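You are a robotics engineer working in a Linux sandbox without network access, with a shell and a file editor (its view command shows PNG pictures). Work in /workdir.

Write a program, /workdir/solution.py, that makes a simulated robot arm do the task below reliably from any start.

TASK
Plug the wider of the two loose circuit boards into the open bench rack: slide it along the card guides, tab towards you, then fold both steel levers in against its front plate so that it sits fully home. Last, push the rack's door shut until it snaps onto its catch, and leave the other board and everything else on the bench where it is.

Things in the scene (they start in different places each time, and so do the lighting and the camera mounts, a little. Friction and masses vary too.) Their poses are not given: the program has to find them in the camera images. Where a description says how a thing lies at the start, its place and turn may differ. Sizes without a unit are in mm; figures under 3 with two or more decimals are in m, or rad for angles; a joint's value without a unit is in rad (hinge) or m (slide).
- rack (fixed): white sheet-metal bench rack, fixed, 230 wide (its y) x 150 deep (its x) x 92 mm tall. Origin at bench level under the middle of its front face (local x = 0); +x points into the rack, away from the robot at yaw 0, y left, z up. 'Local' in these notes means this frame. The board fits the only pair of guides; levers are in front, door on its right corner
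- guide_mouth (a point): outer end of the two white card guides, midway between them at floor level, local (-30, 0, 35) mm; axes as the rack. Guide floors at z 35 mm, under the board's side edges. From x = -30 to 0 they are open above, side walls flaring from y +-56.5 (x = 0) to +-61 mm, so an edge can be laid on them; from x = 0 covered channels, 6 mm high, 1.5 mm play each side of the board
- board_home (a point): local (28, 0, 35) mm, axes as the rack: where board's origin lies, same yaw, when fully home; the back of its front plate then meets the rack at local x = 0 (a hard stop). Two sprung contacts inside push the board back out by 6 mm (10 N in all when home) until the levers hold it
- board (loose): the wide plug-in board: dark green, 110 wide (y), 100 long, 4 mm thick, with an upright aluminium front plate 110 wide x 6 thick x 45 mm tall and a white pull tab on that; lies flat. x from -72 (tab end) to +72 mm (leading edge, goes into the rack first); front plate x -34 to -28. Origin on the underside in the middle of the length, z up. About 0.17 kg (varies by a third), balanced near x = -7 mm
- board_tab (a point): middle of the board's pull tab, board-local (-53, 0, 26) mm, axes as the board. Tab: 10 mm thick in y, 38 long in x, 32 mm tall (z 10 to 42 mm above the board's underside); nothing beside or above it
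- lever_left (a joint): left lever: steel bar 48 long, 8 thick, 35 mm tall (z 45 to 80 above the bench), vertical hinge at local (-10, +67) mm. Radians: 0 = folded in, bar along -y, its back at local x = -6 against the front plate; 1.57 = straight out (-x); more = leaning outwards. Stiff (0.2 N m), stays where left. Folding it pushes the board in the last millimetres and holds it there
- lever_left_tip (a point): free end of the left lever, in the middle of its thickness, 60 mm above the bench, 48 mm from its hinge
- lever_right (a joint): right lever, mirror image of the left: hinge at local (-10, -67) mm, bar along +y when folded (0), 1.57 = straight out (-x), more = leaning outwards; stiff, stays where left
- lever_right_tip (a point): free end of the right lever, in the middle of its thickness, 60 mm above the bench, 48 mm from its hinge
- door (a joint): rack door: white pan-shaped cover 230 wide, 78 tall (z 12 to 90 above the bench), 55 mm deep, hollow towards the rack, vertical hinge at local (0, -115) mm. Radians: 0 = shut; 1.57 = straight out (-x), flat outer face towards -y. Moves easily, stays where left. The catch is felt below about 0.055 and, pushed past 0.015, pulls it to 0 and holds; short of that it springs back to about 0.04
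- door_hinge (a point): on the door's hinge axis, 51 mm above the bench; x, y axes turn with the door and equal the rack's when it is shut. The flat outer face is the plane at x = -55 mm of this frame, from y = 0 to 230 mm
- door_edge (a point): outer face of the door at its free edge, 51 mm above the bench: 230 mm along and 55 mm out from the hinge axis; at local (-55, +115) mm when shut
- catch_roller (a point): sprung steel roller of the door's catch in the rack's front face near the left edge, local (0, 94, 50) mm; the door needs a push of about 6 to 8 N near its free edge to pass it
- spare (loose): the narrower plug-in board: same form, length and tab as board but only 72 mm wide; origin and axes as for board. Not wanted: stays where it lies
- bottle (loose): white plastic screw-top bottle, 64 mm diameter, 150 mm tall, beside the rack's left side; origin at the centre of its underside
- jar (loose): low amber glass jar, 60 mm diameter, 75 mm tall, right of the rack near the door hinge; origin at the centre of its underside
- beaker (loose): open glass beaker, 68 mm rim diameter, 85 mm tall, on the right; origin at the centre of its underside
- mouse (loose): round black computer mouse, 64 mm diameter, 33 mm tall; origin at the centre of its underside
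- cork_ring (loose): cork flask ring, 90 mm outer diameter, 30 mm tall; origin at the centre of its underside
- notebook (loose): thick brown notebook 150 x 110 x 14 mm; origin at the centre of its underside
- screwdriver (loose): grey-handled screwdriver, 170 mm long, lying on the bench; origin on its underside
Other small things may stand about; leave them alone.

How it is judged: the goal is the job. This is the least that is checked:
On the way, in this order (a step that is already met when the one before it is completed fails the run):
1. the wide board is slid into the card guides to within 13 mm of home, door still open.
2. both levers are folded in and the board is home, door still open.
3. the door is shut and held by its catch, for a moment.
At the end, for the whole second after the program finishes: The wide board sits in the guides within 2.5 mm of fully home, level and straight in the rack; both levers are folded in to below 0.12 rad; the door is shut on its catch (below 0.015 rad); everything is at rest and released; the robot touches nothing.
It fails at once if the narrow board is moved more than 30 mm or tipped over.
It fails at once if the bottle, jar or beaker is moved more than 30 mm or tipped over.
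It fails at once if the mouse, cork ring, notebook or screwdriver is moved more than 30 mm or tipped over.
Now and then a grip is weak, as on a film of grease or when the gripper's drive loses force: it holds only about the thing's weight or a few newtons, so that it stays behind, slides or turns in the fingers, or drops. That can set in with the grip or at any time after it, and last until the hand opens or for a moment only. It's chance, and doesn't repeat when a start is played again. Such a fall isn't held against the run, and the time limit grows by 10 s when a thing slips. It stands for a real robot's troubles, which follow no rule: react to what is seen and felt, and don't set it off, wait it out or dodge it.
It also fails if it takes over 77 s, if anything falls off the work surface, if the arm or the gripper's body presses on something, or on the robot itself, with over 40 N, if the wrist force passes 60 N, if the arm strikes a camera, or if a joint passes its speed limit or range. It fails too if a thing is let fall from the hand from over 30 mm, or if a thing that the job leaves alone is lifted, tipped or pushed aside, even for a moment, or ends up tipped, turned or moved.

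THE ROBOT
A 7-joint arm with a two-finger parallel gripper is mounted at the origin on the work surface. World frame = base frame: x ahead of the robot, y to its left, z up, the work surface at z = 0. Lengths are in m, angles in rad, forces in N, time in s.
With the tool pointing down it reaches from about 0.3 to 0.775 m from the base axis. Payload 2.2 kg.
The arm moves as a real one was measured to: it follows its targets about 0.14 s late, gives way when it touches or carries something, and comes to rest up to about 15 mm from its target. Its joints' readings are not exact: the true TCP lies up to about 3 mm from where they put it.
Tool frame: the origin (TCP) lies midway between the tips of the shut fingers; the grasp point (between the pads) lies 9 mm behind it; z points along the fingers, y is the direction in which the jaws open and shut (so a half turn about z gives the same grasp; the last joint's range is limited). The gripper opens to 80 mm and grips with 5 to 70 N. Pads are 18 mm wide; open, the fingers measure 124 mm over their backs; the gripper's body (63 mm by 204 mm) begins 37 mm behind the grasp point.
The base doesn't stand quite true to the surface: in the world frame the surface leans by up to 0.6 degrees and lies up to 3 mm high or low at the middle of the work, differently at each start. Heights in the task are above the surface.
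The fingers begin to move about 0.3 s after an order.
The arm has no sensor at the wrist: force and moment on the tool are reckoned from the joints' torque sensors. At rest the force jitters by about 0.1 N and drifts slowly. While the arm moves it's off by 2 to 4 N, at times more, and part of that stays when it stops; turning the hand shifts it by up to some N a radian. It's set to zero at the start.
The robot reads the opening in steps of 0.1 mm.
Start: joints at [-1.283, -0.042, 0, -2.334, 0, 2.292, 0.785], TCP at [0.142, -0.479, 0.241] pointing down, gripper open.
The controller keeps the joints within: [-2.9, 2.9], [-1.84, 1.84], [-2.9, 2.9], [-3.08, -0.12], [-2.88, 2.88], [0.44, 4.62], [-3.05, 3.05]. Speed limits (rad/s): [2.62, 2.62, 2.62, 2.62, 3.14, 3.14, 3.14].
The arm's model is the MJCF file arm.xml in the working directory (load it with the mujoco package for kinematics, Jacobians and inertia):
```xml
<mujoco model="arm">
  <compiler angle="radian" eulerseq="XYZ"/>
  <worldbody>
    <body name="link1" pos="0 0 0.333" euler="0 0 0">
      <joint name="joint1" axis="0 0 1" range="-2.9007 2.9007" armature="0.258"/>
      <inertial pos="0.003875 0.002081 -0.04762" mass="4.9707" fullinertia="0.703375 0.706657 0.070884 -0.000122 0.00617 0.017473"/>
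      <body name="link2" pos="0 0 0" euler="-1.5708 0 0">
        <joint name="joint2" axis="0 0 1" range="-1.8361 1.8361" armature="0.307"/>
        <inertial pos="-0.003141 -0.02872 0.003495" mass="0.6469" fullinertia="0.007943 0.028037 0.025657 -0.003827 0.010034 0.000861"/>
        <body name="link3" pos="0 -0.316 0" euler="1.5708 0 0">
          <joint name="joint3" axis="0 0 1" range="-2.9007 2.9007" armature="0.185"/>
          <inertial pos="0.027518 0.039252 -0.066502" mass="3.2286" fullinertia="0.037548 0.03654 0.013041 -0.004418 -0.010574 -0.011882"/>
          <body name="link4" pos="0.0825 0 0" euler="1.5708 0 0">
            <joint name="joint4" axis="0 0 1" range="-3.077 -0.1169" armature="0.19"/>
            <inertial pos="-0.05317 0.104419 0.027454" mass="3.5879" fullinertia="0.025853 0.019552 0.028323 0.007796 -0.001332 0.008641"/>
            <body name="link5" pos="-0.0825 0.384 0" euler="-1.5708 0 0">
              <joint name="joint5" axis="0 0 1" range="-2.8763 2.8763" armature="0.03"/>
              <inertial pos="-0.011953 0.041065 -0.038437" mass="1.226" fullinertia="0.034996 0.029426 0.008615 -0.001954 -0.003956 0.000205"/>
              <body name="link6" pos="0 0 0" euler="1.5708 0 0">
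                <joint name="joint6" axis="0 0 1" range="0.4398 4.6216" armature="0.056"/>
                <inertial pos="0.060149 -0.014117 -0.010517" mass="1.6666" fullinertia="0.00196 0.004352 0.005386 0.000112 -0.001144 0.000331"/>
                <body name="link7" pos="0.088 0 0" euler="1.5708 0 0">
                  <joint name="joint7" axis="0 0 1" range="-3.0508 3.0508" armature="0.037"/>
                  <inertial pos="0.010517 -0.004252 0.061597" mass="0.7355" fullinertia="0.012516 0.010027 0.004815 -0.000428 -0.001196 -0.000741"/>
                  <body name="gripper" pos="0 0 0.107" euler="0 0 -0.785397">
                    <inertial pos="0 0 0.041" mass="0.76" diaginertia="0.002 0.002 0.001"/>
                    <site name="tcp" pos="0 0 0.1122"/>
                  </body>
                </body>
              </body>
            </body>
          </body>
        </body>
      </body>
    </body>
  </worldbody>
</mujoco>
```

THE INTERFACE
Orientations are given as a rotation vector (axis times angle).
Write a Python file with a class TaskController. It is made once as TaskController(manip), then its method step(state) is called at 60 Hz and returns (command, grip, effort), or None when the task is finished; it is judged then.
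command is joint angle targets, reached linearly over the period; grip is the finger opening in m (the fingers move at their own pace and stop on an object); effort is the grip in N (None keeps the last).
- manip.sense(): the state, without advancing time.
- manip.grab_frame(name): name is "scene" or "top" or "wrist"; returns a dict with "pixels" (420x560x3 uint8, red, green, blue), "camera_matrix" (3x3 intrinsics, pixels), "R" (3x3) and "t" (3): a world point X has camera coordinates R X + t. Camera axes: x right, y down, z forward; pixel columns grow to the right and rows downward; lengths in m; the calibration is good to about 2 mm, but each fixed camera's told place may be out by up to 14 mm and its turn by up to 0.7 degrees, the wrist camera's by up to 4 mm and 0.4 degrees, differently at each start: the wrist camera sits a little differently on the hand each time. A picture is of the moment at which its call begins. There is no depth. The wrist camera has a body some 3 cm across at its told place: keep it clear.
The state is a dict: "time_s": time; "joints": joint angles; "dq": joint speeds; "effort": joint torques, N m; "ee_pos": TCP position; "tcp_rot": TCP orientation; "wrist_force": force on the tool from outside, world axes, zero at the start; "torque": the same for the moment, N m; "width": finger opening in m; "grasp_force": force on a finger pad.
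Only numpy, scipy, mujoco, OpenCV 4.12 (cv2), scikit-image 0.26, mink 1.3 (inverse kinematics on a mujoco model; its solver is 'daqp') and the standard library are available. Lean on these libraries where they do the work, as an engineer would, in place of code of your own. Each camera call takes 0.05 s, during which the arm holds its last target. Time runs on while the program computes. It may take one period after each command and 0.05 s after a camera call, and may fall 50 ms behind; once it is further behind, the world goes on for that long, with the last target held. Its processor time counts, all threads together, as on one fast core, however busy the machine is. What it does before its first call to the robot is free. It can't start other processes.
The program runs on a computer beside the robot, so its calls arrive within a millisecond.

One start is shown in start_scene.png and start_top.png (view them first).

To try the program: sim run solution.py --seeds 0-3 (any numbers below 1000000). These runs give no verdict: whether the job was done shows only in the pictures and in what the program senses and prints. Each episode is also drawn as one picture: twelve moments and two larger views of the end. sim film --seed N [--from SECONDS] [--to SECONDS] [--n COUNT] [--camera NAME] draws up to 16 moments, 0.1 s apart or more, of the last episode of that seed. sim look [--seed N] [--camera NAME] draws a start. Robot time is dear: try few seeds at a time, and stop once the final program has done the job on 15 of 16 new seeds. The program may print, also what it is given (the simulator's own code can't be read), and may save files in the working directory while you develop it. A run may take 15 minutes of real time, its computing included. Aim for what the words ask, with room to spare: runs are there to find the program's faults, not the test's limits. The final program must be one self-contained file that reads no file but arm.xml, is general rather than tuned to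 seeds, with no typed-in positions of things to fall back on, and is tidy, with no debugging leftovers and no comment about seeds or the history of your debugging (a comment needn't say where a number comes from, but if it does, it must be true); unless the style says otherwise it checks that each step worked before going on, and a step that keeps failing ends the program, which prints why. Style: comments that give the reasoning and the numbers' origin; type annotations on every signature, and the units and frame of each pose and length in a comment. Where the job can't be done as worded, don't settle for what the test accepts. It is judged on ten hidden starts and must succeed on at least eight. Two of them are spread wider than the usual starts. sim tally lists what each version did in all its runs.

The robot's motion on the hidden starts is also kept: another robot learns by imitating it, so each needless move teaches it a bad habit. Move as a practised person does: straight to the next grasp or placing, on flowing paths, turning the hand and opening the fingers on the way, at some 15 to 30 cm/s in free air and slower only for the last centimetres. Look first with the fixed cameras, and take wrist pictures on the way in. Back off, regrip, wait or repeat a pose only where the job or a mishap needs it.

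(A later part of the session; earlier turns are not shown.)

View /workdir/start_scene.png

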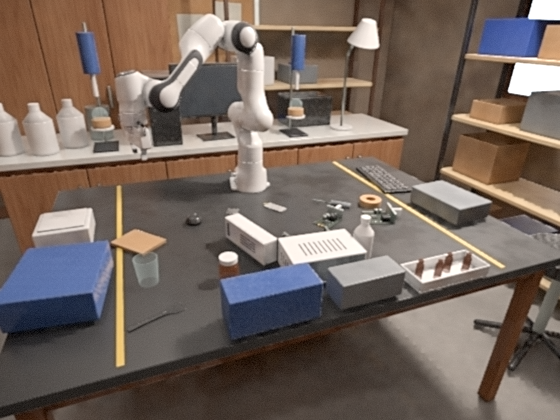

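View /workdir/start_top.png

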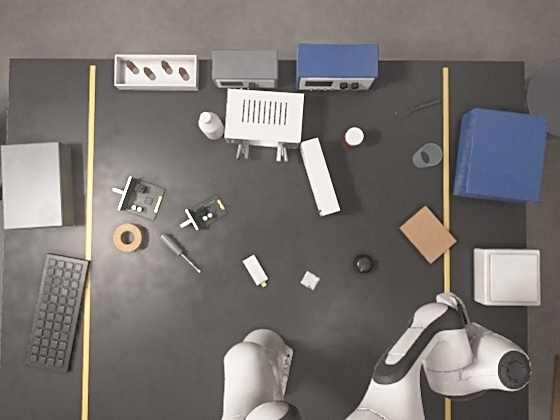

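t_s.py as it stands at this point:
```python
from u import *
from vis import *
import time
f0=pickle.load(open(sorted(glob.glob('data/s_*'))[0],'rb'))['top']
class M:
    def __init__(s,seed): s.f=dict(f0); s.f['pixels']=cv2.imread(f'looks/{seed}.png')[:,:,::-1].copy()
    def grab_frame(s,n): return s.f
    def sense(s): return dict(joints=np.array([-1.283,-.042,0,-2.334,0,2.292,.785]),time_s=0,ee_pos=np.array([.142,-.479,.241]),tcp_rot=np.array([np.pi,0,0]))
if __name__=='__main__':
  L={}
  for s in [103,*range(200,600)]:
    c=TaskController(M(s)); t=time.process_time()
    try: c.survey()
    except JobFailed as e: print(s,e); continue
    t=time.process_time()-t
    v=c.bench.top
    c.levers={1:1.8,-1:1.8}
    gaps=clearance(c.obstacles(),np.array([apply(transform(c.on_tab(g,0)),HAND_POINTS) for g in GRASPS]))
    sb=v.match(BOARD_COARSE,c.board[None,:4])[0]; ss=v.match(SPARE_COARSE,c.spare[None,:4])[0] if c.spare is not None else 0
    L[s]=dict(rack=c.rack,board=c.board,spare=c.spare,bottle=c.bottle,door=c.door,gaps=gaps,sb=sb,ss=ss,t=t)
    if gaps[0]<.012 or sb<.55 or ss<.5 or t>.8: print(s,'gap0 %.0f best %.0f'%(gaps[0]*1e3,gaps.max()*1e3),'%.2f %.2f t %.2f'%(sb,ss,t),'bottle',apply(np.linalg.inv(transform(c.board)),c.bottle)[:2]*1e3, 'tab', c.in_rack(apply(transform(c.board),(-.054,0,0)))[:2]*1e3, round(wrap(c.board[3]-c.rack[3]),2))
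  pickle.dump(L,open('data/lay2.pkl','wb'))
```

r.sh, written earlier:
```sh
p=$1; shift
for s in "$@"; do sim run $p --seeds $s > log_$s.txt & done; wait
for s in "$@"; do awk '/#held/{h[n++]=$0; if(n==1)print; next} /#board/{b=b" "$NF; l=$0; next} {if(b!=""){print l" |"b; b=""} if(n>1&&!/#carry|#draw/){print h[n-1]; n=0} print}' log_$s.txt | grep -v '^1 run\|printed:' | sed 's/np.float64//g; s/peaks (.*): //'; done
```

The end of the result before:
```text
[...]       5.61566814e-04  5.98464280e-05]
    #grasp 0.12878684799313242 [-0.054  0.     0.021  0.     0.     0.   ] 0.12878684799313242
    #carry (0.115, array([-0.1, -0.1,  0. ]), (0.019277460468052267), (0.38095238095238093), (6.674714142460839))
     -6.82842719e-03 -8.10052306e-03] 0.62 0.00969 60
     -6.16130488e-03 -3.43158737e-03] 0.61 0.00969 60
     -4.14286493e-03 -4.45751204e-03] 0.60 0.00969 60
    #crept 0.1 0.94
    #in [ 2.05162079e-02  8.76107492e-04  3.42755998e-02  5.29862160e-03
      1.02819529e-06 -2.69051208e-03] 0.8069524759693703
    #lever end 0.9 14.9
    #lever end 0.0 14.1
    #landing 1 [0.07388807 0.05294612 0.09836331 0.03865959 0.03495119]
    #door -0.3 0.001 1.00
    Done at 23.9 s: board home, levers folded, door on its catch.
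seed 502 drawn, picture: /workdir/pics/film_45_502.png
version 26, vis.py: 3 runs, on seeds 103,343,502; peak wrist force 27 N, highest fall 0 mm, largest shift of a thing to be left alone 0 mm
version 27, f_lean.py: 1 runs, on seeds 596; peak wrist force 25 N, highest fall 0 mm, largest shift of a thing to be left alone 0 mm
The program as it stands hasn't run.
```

```bash
cd /workdir && sim film --seed 103 --from 20.2 --to 26.2 --n 12 --camera top | awk '{print $NF}' | tail -1 | xargs -I{} cp {} m.png
```

View /workdir/m.png

```bash
cd /workdir && sed -n '/def choose_grasp/,/def check_hold/p' solution.py; sed -n 1,12p solution.py
```

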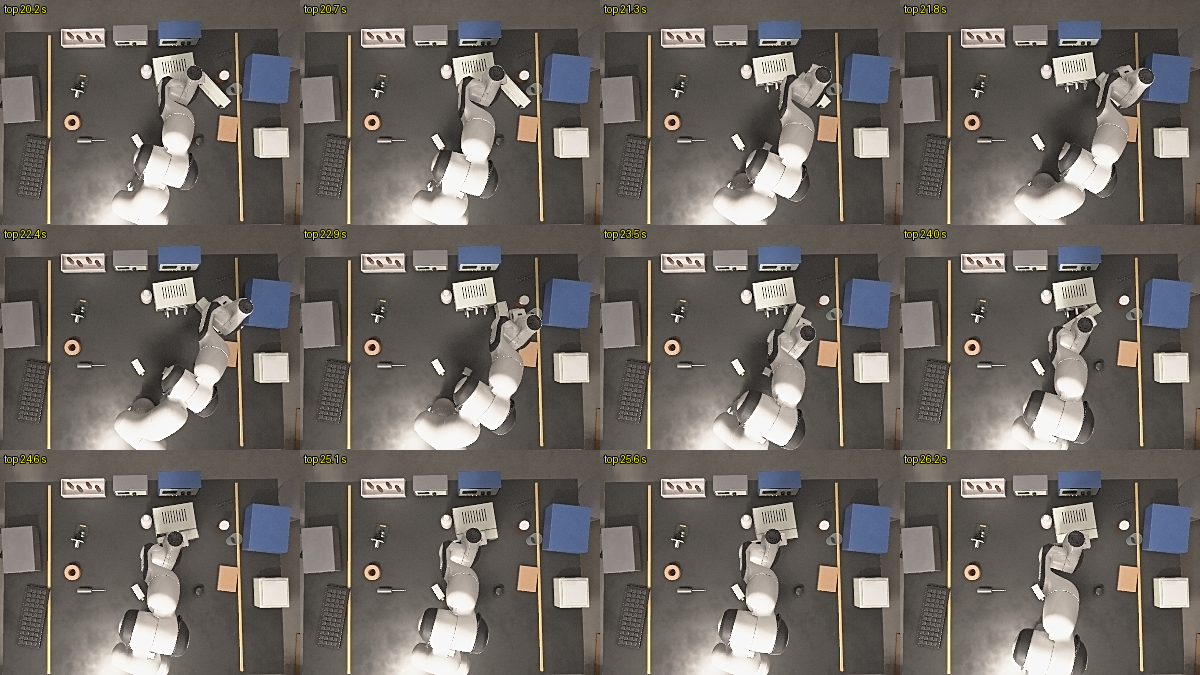

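```text
    def choose_grasp(self) -> tuple[Array, float]:
        """The first grasp (board frame) with enough room for the hand, or else the nearest to
        that, and its clearance (m). The bottle's place is good to about 4 mm, so 8 mm will do
        on the tab; the plate offers more choice, so 15 mm are asked there."""
        grasps = np.vstack([TAB_GRASPS, PLATE_GRASPS])
        gaps = clearance(self.obstacles(), np.array(
            [apply(transform(self.on_board(grasp, 0)), HAND_FINE) for grasp in grasps]))
        enough = np.repeat((8 * MM, 15 * MM), (len(TAB_GRASPS), len(PLATE_GRASPS)))
        best = first_clear(gaps / enough, 1.0)
        return grasps[best], gaps[best]

    def pick_up(self) -> Steps:
        """Grips the tab; if there is no room for that, first draws the board into the open."""
        within = 20 * MM  # how far the board may be from where it is thought to be
        for _ in range(TRIES):
            yield from self.sight_board(within)
            grasp, gap = self.choose_grasp()
            if gap < MM:
                raise JobFailed("there is no room for the hand at the wide board")
            on_tab = grasp[1] == 0
            self.thickness = TAB_THICKNESS if on_tab else PLATE_THICKNESS
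            yield from self.grip(grasp)
            if on_tab:
                if not self.firm:
                    raise Slipped("the fingers have no firm hold on the tab")
                return
            within = 20 * MM + (yield from self.draw_out())
        raise JobFailed("the board cannot be drawn into the open")

    def sight_board(self, within: float) -> Steps:
        """Takes wrist pictures until one shows the board, `within` (m) of its supposed place."""
        for _ in range(2 * TRIES):
            if self.measure_board((yield from self.look()), within):
                return
            yield from self.run_on(0.15)
        raise JobFailed("the wrist camera does not show the wide board")

    def rise(self) -> None:
        """Queues a leg straight up to where the hand can turn freely, unless it is there."""
        end = self.arm.end
        self.arm.go(np.r_[end[:2], max(end[2], TURNING_HEIGHT), end[3], 0, 0], 0.2)

    def grip(self, grasp: Array) -> Steps:
        """Comes down to a hand pose in the board frame, guided by wrist pictures, and grips."""
        arm = self.arm
        pose, hover, elbow = self.reach(self.on_board(grasp, 0))
        same_way = self.on_board(grasp, arm.end[3])
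        if abs(same_way[3] - pose[3]) > np.pi and abs(same_way[3] - arm.end[3]) < 0.33:
            # In the middle of the gap either way round will do, so keep to the one begun.
            pose, hover[3], elbow = same_way, arm.end[3], -elbow
        turning = abs(hover[3] - arm.end[3]) > 0.5
        hover[2] = min(hover[2], max(arm.end[2], TURNING_HEIGHT if turning else 0))
        arm.legs.clear()
        if turning:
            self.rise()
        if hover[2] > pose[2] + 0.03:
            arm.go(hover, elbow=elbow)
            arm.go(pose + (0, 0, 0.03, 0, 0, 0), 0.18)
        arm.go(pose, 0.08, elbow=elbow)
        while len(arm.legs) > 1:
            yield from self.run_on(0.2, lambda: len(arm.legs) <= 1)
            if self.measure_board((yield from self.look()), 4 * MM):
                before, pose = pose, self.on_board(grasp, pose[3])
                for target, _ in arm.legs:
                    target[:6] += pose - before
        # The fingers start 0.3 s after the order and close as the hand comes to rest.
        yield from self.run_on(1.0, lambda: np.linalg.norm((arm.point - arm.end)[:3]) < 8 * MM)
        self.opening, self.picked_at = 0.0, pose
        yield from self.run_on(1.0, lambda: self.firm)
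        self.gripped = pose_of(np.linalg.inv(self.hand) @ transform(self.board), 0)
        self.held = transform(self.gripped)

    def way_out(self) -> Array:
        """The shortest level shift (m, world frame) of the board, held by its plate, that brings
        neither it nor the hand nearer than 8 mm to anything, and leaves 15 mm for the hand on
        the tab."""
        shifts = np.array([(r * np.cos(a), r * np.sin(a), 0) for r in np.arange(0.02, 0.13, 0.02)
                           for a in np.arange(16) * np.pi / 8])
        ways = shifts[:, None, None] * np.linspace(0, 1, 5)[:, None, None]
        board = apply(transform(self.board), BOARD_FINE) + ways
        hand = apply(transform(self.picked_at), HAND_POINTS) + ways
        on_tab = transform(self.on_board(TAB_GRASPS[0], 0))
        blocks = self.obstacles()
        faults = np.maximum(15 * MM - clearance(blocks, apply(on_tab, HAND_FINE) + ways[:, -1]), 0)
        for gaps in (clearance(blocks, board), clearance(blocks, hand),
                     self.bench.room(board).min(axis=-1)):
            # What is nearer than that to begin with must only not get nearer still.
            faults += 3 * np.maximum(np.minimum(gaps[:, :1], 8 * MM) - gaps, 0).sum(axis=1)
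        radius = np.linalg.norm((on_tab[:3, 3] + shifts)[:, :2], axis=1)
        faults += abs(radius - np.clip(radius, 0.32, 0.74))
        best = np.argmin(np.linalg.norm(shifts, axis=1) + 20 * faults)
        return shifts[best]

    def draw_out(self) -> Steps:
        """Skims the board over the bench by its plate, lets go and goes over the tab. Returns
        how far (m) the board was taken; it may have stayed behind anywhere on the way."""
        arm, start = self.arm, self.picked_at
        if self.firm:
            goal = start + np.r_[self.way_out(), 0, 0, 0]
            arm.go(start + (0, 0, 2 * MM, 0, 0, 0), 0.06, BOARD_WEIGHT)
            arm.go(goal + (0, 0, 2 * MM, 0, 0, 0), 0.12, BOARD_WEIGHT)
            arm.go(goal, 0.06)
            yield from self.run_on(2.0, lambda: not arm.legs or not self.firm)
        if not self.firm:
            self.note("the fingers have no firm hold on the plate")
            arm.legs.clear()
        self.board = self.board + np.r_[arm.end[:2] - start[:2], 0, 0, 0, 0]
        moved = np.linalg.norm(arm.end[:2] - start[:2])
        self.opening = PICK_OPENING
        yield from self.run_on(1.0, lambda: self.state["width"] > PLATE_THICKNESS + 4 * MM)
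        _, hover, elbow = self.reach(self.on_board(self.choose_grasp()[0], 0))
        self.rise()
        arm.go(hover, elbow=elbow)
        yield from self.follow()
        return moved

    def check_hold(self) -> Steps:
"""Plug the wide board into the rack, fold both levers and shut the door.

Units are m, rad, N and s. Frames: "world" is the robot's base frame, "rack" and "board" are
the local frames of the task description, "hand" has its origin at the TCP, z up along the
fingers and x towards the wrist camera (the tool frame turned over). A *pose* is the
vector (x, y, z, yaw, pitch, roll), a *transform* the same thing as a 4x4 matrix.

The top camera finds everything roughly; the wrist camera measures the rack and the board on
the way in. Both fit the edges of known shapes to the picture. The job is written as a
generator that yields once per control period, while a smoothed path keeps the arm moving.
"""
from __future__ import annotations
```

```bash
cd /workdir && python -c "import ast;ast.parse(open('solution.py').read())"; grep -n "print(" solution.py; md5sum solution.py; sh r.sh solution.py 700 701 702 703; sim tally | tail -1
```

```text
711:            print(f"Gave up at {self.time:.1f} s: {failure}.")
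726:        print(f"Done at {self.time:.1f} s: board home, levers folded, door on its catch.")
730:        print(f"At {self.time:.1f} s: {mishap}.")
0fecfcf0977e669660130bba35428386  solution.py
seed 700: ran (23.05 s, 0.2 s of it while the program computed)
  {'wrist_N': 24.07, 'joint_speed': 0.68}
    Done at 21.7 s: board home, levers folded, door on its catch.
seed 700 drawn, picture: /workdir/pics/film_48_700.png
seed 701: ran (25.67 s, 0.32 s of it while the program computed)
  {'wrist_N': 25.04, 'joint_speed': 0.69}
    At 6.8 s: the grip has gone weak.
    Done at 24.3 s: board home, levers folded, door on its catch.
seed 701 drawn, picture: /workdir/pics/film_47_701.png
seed 702: ran (25.27 s, 0.4 s of it while the program computed)
  {'wrist_N': 23.76, 'joint_speed': 0.7}
    Done at 23.9 s: board home, levers folded, door on its catch.
seed 702 drawn, picture: /workdir/pics/film_49_702.png
seed 703: ran (23.37 s, 0.33 s of it while the program computed)
  {'wrist_N': 26.76, 'joint_speed': 0.7}
    Done at 22.0 s: board home, levers folded, door on its catch.
seed 703 drawn, picture: /workdir/pics/film_50_703.png
version 28, solution.py as it stands: 4 runs, on seeds 700-703; peak wrist force 27 N, highest fall 1 mm, largest shift of a thing to be left alone 0 mm
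```

```bash
cd /workdir && sh r.sh solution.py 704 705 706 707; sim tally | tail -1; sh r.sh solution.py 708 709 710 711; sim tally | tail -1
```

```text
seed 704: ran (24.85 s, 0.27 s of it while the program computed)
  {'wrist_N': 23.2, 'joint_speed': 0.79}
    At 6.3 s: the grip has gone weak.
    Done at 23.5 s: board home, levers folded, door on its catch.
seed 704 drawn, picture: /workdir/pics/film_51_704.png
seed 705: ran (24.14 s, 0.29 s of it while the program computed)
  {'wrist_N': 25.7, 'joint_speed': 0.71}
    Done at 22.8 s: board home, levers folded, door on its catch.
seed 705 drawn, picture: /workdir/pics/film_52_705.png
seed 706: ran (25.62 s, 0.18 s of it while the program computed)
  {'wrist_N': 12.34, 'joint_speed': 0.42}
    At 16.6 s: a lever stops -4 mm short at 10 N.
    At 18.9 s: a lever stops -5 mm short at 9 N.
    At 21.3 s: a lever stops -5 mm short at 9 N.
    At 23.6 s: a lever stops -5 mm short at 9 N.
    Gave up at 24.3 s: a lever will not fold in.
seed 706 drawn, picture: /workdir/pics/film_53_706.png
seed 707: ran (23.41 s, 0.16 s of it while the program computed)
  {'wrist_N': 21.16, 'joint_speed': 0.67}
    Done at 22.1 s: board home, levers folded, door on its catch.
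seed 707 drawn, picture: /workdir/pics/film_54_707.png
version 28, solution.py as it stands: 8 runs, on seeds 700-707; peak wrist force 27 N, highest fall 1 mm, largest shift of a thing to be left alone 0 mm
seed 708: ran (24.96 s, 0.24 s of it while the program computed)
  {'wrist_N': 22.2, 'joint_speed': 0.68}
    Done at 23.6 s: board home, levers folded, door on its catch.
seed 708 drawn, picture: /workdir/pics/film_58_708.png
seed 709: ran (22.96 s, 0.39 s of it while the program computed)
  {'wrist_N': 22.56, 'joint_speed': 0.68}
    Done at 21.6 s: board home, levers folded, door on its catch.
seed 709 drawn, picture: /workdir/pics/film_57_709.png
seed 710: ran (24.15 s, 0.3 s of it while the program computed)
  {'wrist_N': 24.05, 'joint_speed': 0.67}
    Done at 22.8 s: board home, levers folded, door on its catch.
seed 710 drawn, picture: /workdir/pics/film_56_710.png
seed 711: ran (24.33 s, 0.23 s of it while the program computed)
  {'wrist_N': 22.6, 'joint_speed': 0.7}
    Done at 23.0 s: board home, levers folded, door on its catch.
seed 711 drawn, picture: /workdir/pics/film_55_711.png
version 28, solution.py as it stands: 12 runs, on seeds 700-711; peak wrist force 27 N, highest fall 1 mm, largest shift of a thing to be left alone 0 mm
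```

View /workdir/pics/film_53_706.png

```bash
cd /workdir && sh r.sh dev.py 706
```

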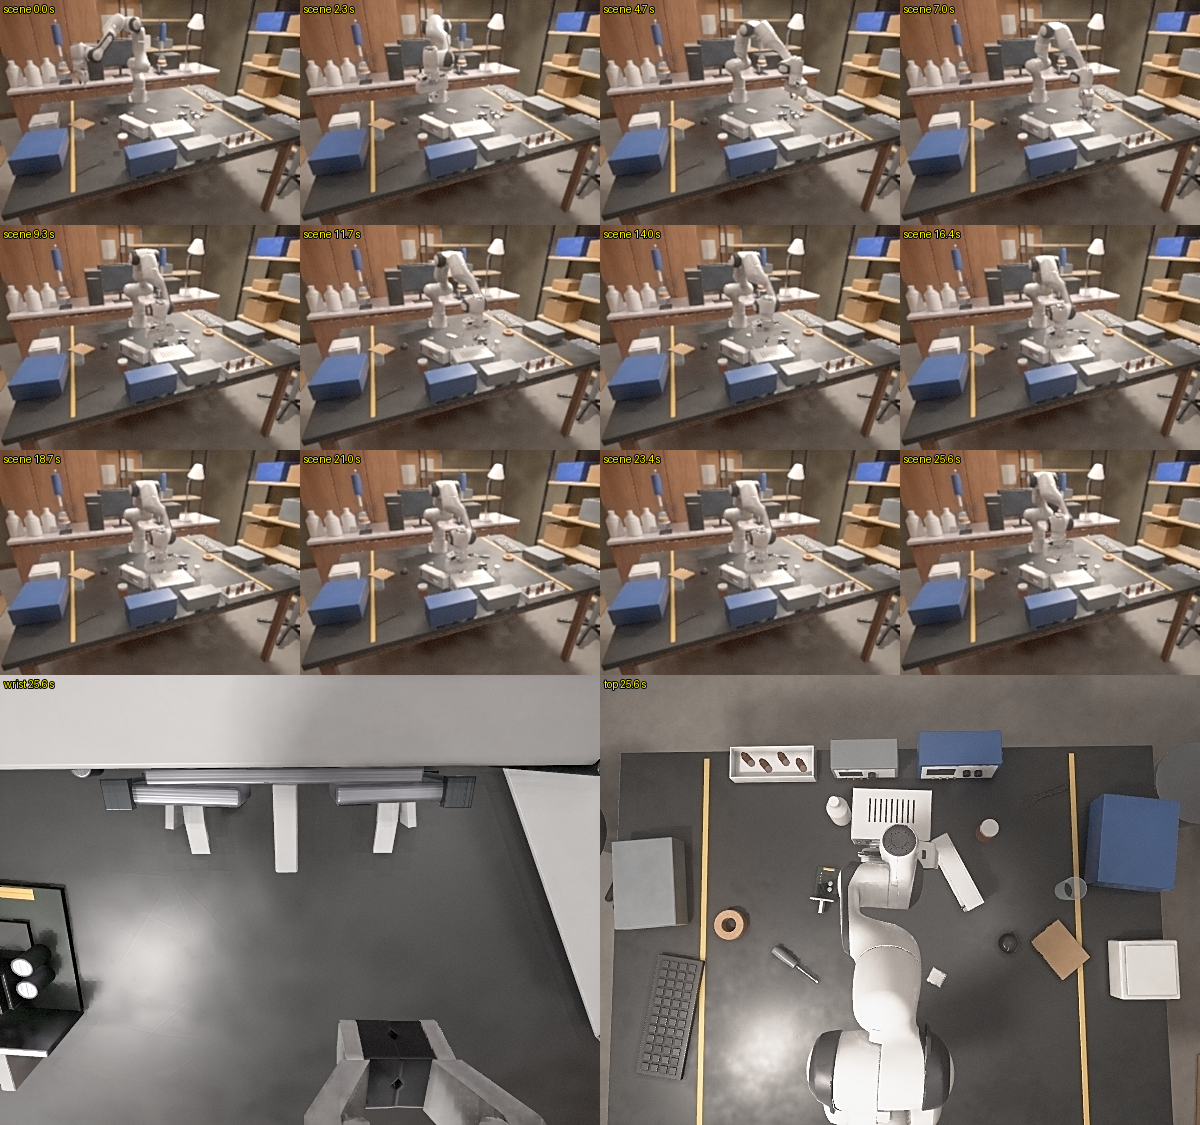

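```text
seed 706: ran (25.55 s, 0.15 s of it while the program computed)
  {'wrist_N': 12.4, 'joint_speed': 0.44}
    #lever seen 1.61 0.85
    #lever seen 1.83 0.96
    #grasp 0.024790763645446554 [-0.054  0.     0.021  0.     0.     0.   ] 0.024790763645446554
    #cam [([0.3, 3.1, -3.4], 0.97), ([0.3, 3.2, -3.3], 0.89), ([0.4, 3.2, -3.4], 0.86), ([0.3, 3.2, -3.4], 0.83)]
    #rack [ 0.6305 -0.0178  0.0027 -0.0589  0.0002  0.0024] 0.76 [-0.0158  0.0054  0.0027 -0.0129  0.0002  0.0024]
    #lever seen 1.61 0.85
    #lever seen 1.84 0.69
    #board 4.22 [0.4677 0.327  0.0017 1.7542] 0.36 | 0.03 0.36
    #grasp 0.023392501983696416 [-0.054  0.     0.021  0.     0.     0.   ] 0.023392501983696416
    #held 5.95 [ 0.0548  0.0002 -0.0213 -0.0079  0.0042  0.0011] 0.59 0.00969 60
    #board 5.10 [0.466  0.3279 0.003  1.7574] 0.91 | 0.97 0.90 0.91 0.91
    #draw 0.022387525153065673 (0.0, 0.0)
    #carry (0.065, array([ 0. , -0.1,  0.5]), (0.017371506906154188), (0.47619047619047616), (3.745151816254011))
    #held 8.33 [ 0.0552 -0.0003 -0.0216  0.003  -0.0118 -0.0097] 0.64 0.00969 60
    #crept 0.3 0.40
    #in [ 0.02    0.0017  0.0349  0.001  -0.0041  0.0047] -1.8026769673233567
    #lever start 0.0 0.0 0.029800023795101886 0.029800023795101886
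    #lever end -2.9 8.8
    #lever start 0.0 0.0 0.018179768024888965 0.018179768024888965
    #lever end -3.9 10.0
    At 16.6 s: a lever stops -4 mm short at 10 N.
    #lever seen 0.17 0.08
    #out 2.8 0.34
    #lever start 0.0 0.0 0.11027241631288465 0.11027241631288465
    #lever end -4.9 9.0
    At 18.9 s: a lever stops -5 mm short at 9 N.
    #lever seen 0.24 0.00
    #out 2.9 0.36
    #lever start 0.0 0.0 0.11380978615758378 0.11380978615758378
    #lever end -4.9 9.4
    At 21.2 s: a lever stops -5 mm short at 9 N.
    #lever seen 0.25 0.04
    #out 2.9 0.32
    #lever start 0.0 0.0 0.11456665706891099 0.11456665706891099
    #lever end -4.9 8.7
    At 23.5 s: a lever stops -5 mm short at 9 N.
    #lever seen 0.24 0.08
    #out 2.8 0.30
    Gave up at 24.2 s: a lever will not fold in.
    data/r_0.629_-0.018.pkl
seed 706 drawn, picture: /workdir/pics/film_59_706.png
```

```bash
cd /workdir && cat > t_r.py <<'E'
from t_s import *
d=pickle.load(open('data/r_0.629_-0.018.pkl','rb'))
fr=[f for f in d[1] if f['name']=='wrist']; rack=np.array([0.6305,-0.0178,0.0027,-0.0589,0.0002,0.0024]); o=[]
print(d[2])
for f in (fr[2],fr[3],fr[-4],[f for f in fr if f['st']['time_s']<11][-1]):
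    st=f['st'];H=np.eye(4);H[:3,:3]=Rotation.from_rotvec(st['tcp_rot']).as_matrix();H[:3,3]=st['ee_pos'];H=H@FLIP
    v=View(f).moved(H@transform(d[2]['shift'])@np.linalg.inv(H)); T=transform(rack)
    print(st['time_s'],apply(np.linalg.inv(T),v.centre),st['dq'], fit([v],lambda p:RACK.moved(transform(p)),rack,np.array([.01,.01,.004,.03,.003,.003])))
    im=cv2.resize(f['pixels'][:,:,::-1],None,fx=1.4,fy=1.4)
    for e in (RACK.moved(T),LEVER.moved(T@lever_frame(1,0)),LEVER.moved(T@lever_frame(-1,0)),PLATE.moved(T@transform((.028,0,.035)))):
        for q in v.project(e.points): cv2.circle(im,tuple(int(np.clip((x+.5)*1.4,-999,2999)) for x in q),1,(0,0,255),-1)
    o.append(im)
cv2.imwrite('m.png',np.vstack([np.hstack(o[:2]),np.hstack(o[2:])]))
E
python t_r.py
```

View /workdir/m.png

```text
{'rack': array([ 0.6295, -0.0178,  0.0027, -0.0506,  0.0002,  0.0024]), 'shift': array([ 0.0003,  0.0031, -0.0034]), 'held': array([[ 0.9999, -0.0029, -0.0118,  0.0552],
       [ 0.003 ,  0.9999,  0.0097, -0.0003],
       [ 0.0118, -0.0097,  0.9999, -0.0216],
       [ 0.    ,  0.    ,  0.    ,  1.    ]]), 'board': array([ 0.504 , -0.0085,  0.0448, -0.0588, -0.0008, -0.0017])}
3.1167 [-0.0116  0.0613  0.3109] [ 0.2199  0.0224 -0.0739 -0.0005  0.0001  0.0287 -0.2499] (array([ 0.6304, -0.0172,  0.0027, -0.055 ,  0.0003,  0.0037]), 0.8857142857142857)
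3.2833 [-0.0172  0.0788  0.3083] [ 0.1868  0.0138 -0.0135 -0.0367 -0.001   0.0521 -0.2352] (array([ 0.6308, -0.017 ,  0.0027, -0.058 ,  0.0005,  0.0032]), 0.8053097345132744)
17.2333 [ 0.0091 -0.0029  0.2299] [-0.003   0.0075  0.0001 -0.0232  0.0007  0.0276 -0.0004] (array([ 0.6296, -0.0169,  0.0041, -0.0467,  0.0002,  0.0024]), 0.3804347826086957)
10.0833 [0.0233 0.0262 0.1471] [-0.0053  0.1841 -0.0014  0.3276 -0.0045 -0.1203  0.0006] (array([ 0.6304, -0.0204,  0.0026, -0.0579,  0.0002,  0.0024]), 0.05434782608695653)
```

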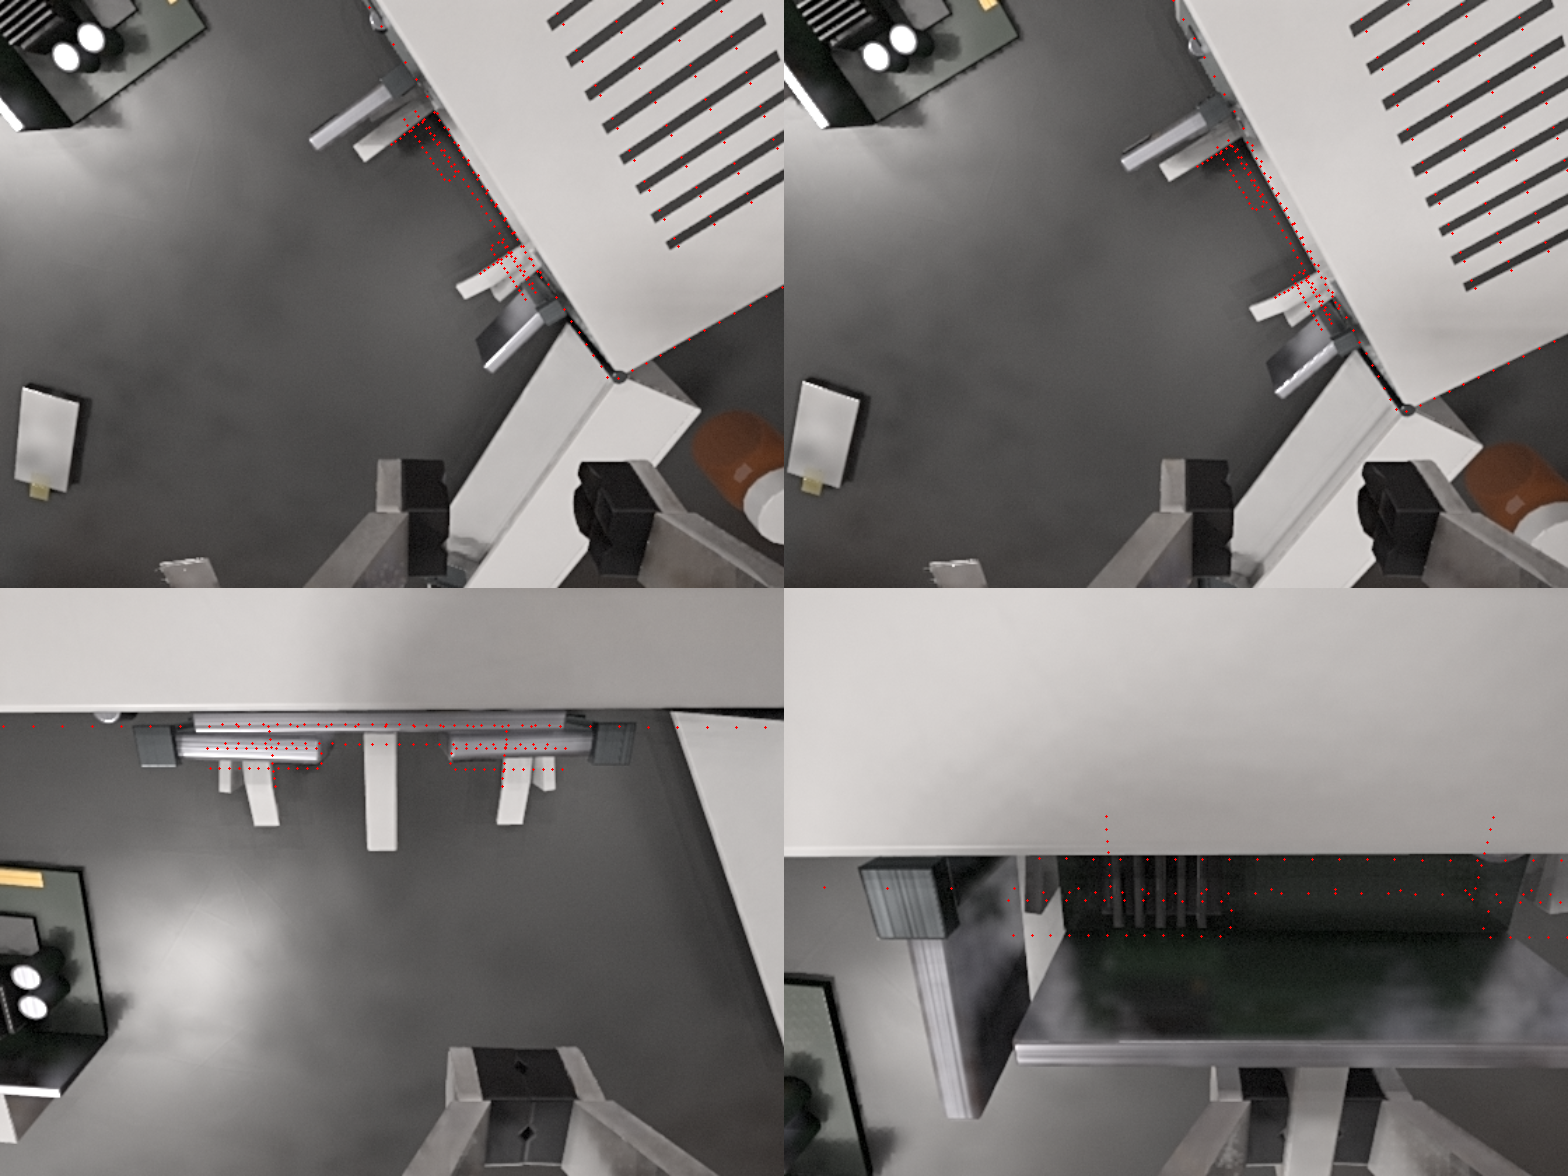

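```bash
cd /workdir && cat > t_u.py <<'E'
from t_s import *
import os
def views(d,idx):
    fr=[f for f in d[1] if f['name']=='wrist']; V=[]
    for i in idx:
        f=fr[i];st=f['st'];H=np.eye(4);H[:3,:3]=Rotation.from_rotvec(st['tcp_rot']).as_matrix();H[:3,3]=st['ee_pos'];H=H@FLIP
        V.append(View(f).moved(H@transform(d[2]['shift'])@np.linalg.inv(H)))
    return V
def ends(x,side): return joined([rectangle(x,x,y-1.5,y+1.5,92,1.5,side,sign=-1) for y in range(-64,65,16)])
SP=np.array([.01,.01,.004,.03,.003,.003])
if __name__=='__main__':
  for n in sorted(glob.glob('data/r_*'),key=os.path.getmtime)[::-1][:26]:
    d=pickle.load(open(n,'rb')); V=views(d,(2,3)); r,sh=fit(V,lambda p:RACK.moved(transform(p)),d[2]['rack'],SP); T=transform(r)
    res=[find_setting(V,ends(x,sd),lambda a:T@transform((a,0,0)),np.arange(-9,10)*MM) for x,sd in ((50,'x'),(120,'X'))]
    back=find_setting(V,rectangle(0,150,-115,115,92,8,'X'),lambda a:T@transform((a,0,0)),np.arange(-9,10)*MM)
    print(n,'camx %.0f'%(apply(np.linalg.inv(T),V[1].centre)[0]*1e3),'%.2f'%sh,['%.1f (%.2f)'%(a*1e3,b) for a,b in res+[back]])
E
python t_u.py
```

```text
data/r_0.629_-0.018.pkl camx -17 0.82 ['4.5 (0.85)', '4.2 (0.65)', '-9.0 (0.00)']
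data/r_0.578_0.078.pkl camx -72 0.65 ['0.5 (1.00)', '-0.2 (0.37)', '-9.0 (0.00)']
data/r_0.609_-0.204.pkl camx 34 0.92 ['-0.2 (1.00)', '-4.0 (0.00)', '-9.0 (0.00)']
data/r_0.570_-0.080.pkl camx 20 0.89 ['-0.1 (0.95)', '-9.0 (0.00)', '-9.0 (0.00)']
data/r_0.536_0.058.pkl camx 4 0.85 ['0.1 (0.95)', '-9.0 (0.00)', '-9.0 (0.00)']
data/r_0.600_-0.138.pkl camx -8 0.85 ['0.5 (1.00)', '-0.3 (0.19)', '-9.0 (0.00)']
data/r_0.650_-0.080.pkl camx -8 0.91 ['-0.1 (0.97)', '-0.5 (0.97)', '-2.0 (0.17)']
data/r_0.550_-0.076.pkl camx -9 0.92 ['0.9 (0.86)', '0.9 (1.00)', '-0.1 (0.96)']
data/r_0.602_-0.041.pkl camx -35 0.84 ['-0.6 (0.97)', '-9.0 (0.00)', '-9.0 (0.00)']
data/r_0.570_-0.051.pkl camx 8 0.69 ['0.1 (1.00)', '0.4 (0.96)', '-0.5 (0.52)']
data/r_0.610_-0.141.pkl camx -42 0.80 ['0.6 (0.86)', '0.6 (1.00)', '-0.1 (0.93)']
data/r_0.586_0.019.pkl camx 15 0.89 ['-0.2 (1.00)', '-9.0 (0.00)', '-9.0 (0.00)']
data/r_0.589_-0.093.pkl camx -107 0.78 ['1.0 (0.83)', '1.1 (0.90)', '-0.0 (0.75)']
data/r_0.554_-0.094.pkl camx 22 0.96 ['-0.4 (1.00)', '-9.0 (0.00)', '-9.0 (0.00)']
data/r_0.665_-0.062.pkl camx 18 0.93 ['-0.1 (1.00)', '-0.3 (1.00)', '-9.0 (0.00)']
data/r_0.644_-0.093.pkl camx 1 0.90 ['-0.2 (1.00)', '-0.7 (0.93)', '-9.0 (0.00)']
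data/r_0.637_-0.008.pkl camx -3 0.58 ['0.9 (0.88)', '0.1 (0.86)', '-8.0 (0.00)']
data/r_0.634_-0.073.pkl camx 31 0.61 ['-0.5 (0.91)', '-0.4 (0.93)', '-1.1 (0.23)']
data/r_0.640_-0.099.pkl camx 19 0.83 ['-0.3 (1.00)', '-9.0 (0.00)', '-9.0 (0.00)']
data/r_0.547_-0.161.pkl camx 2 0.94 ['0.1 (1.00)', '-0.5 (0.93)', '-9.0 (0.00)']
data/r_0.569_-0.071.pkl camx 25 0.61 ['-0.4 (1.00)', '-0.3 (0.19)', '-9.0 (0.00)']
data/r_0.570_-0.065.pkl camx -34 0.67 ['-0.1 (0.86)', '0.2 (0.89)', '-0.3 (0.88)']
data/r_0.628_-0.004.pkl camx 16 0.93 ['-0.0 (1.00)', '-9.0 (0.00)', '-9.0 (0.00)']
data/r_0.570_0.009.pkl camx 26 0.91 ['-0.4 (0.97)', '-9.0 (0.00)', '-9.0 (0.00)']
data/r_0.569_-0.067.pkl camx 24 0.63 ['-0.4 (0.69)', '-0.7 (0.46)', '-9.0 (0.00)']
data/r_0.571_-0.062.pkl camx -38 0.57 ['-0.3 (0.78)', '-0.5 (0.86)', '-1.0 (0.74)']
```

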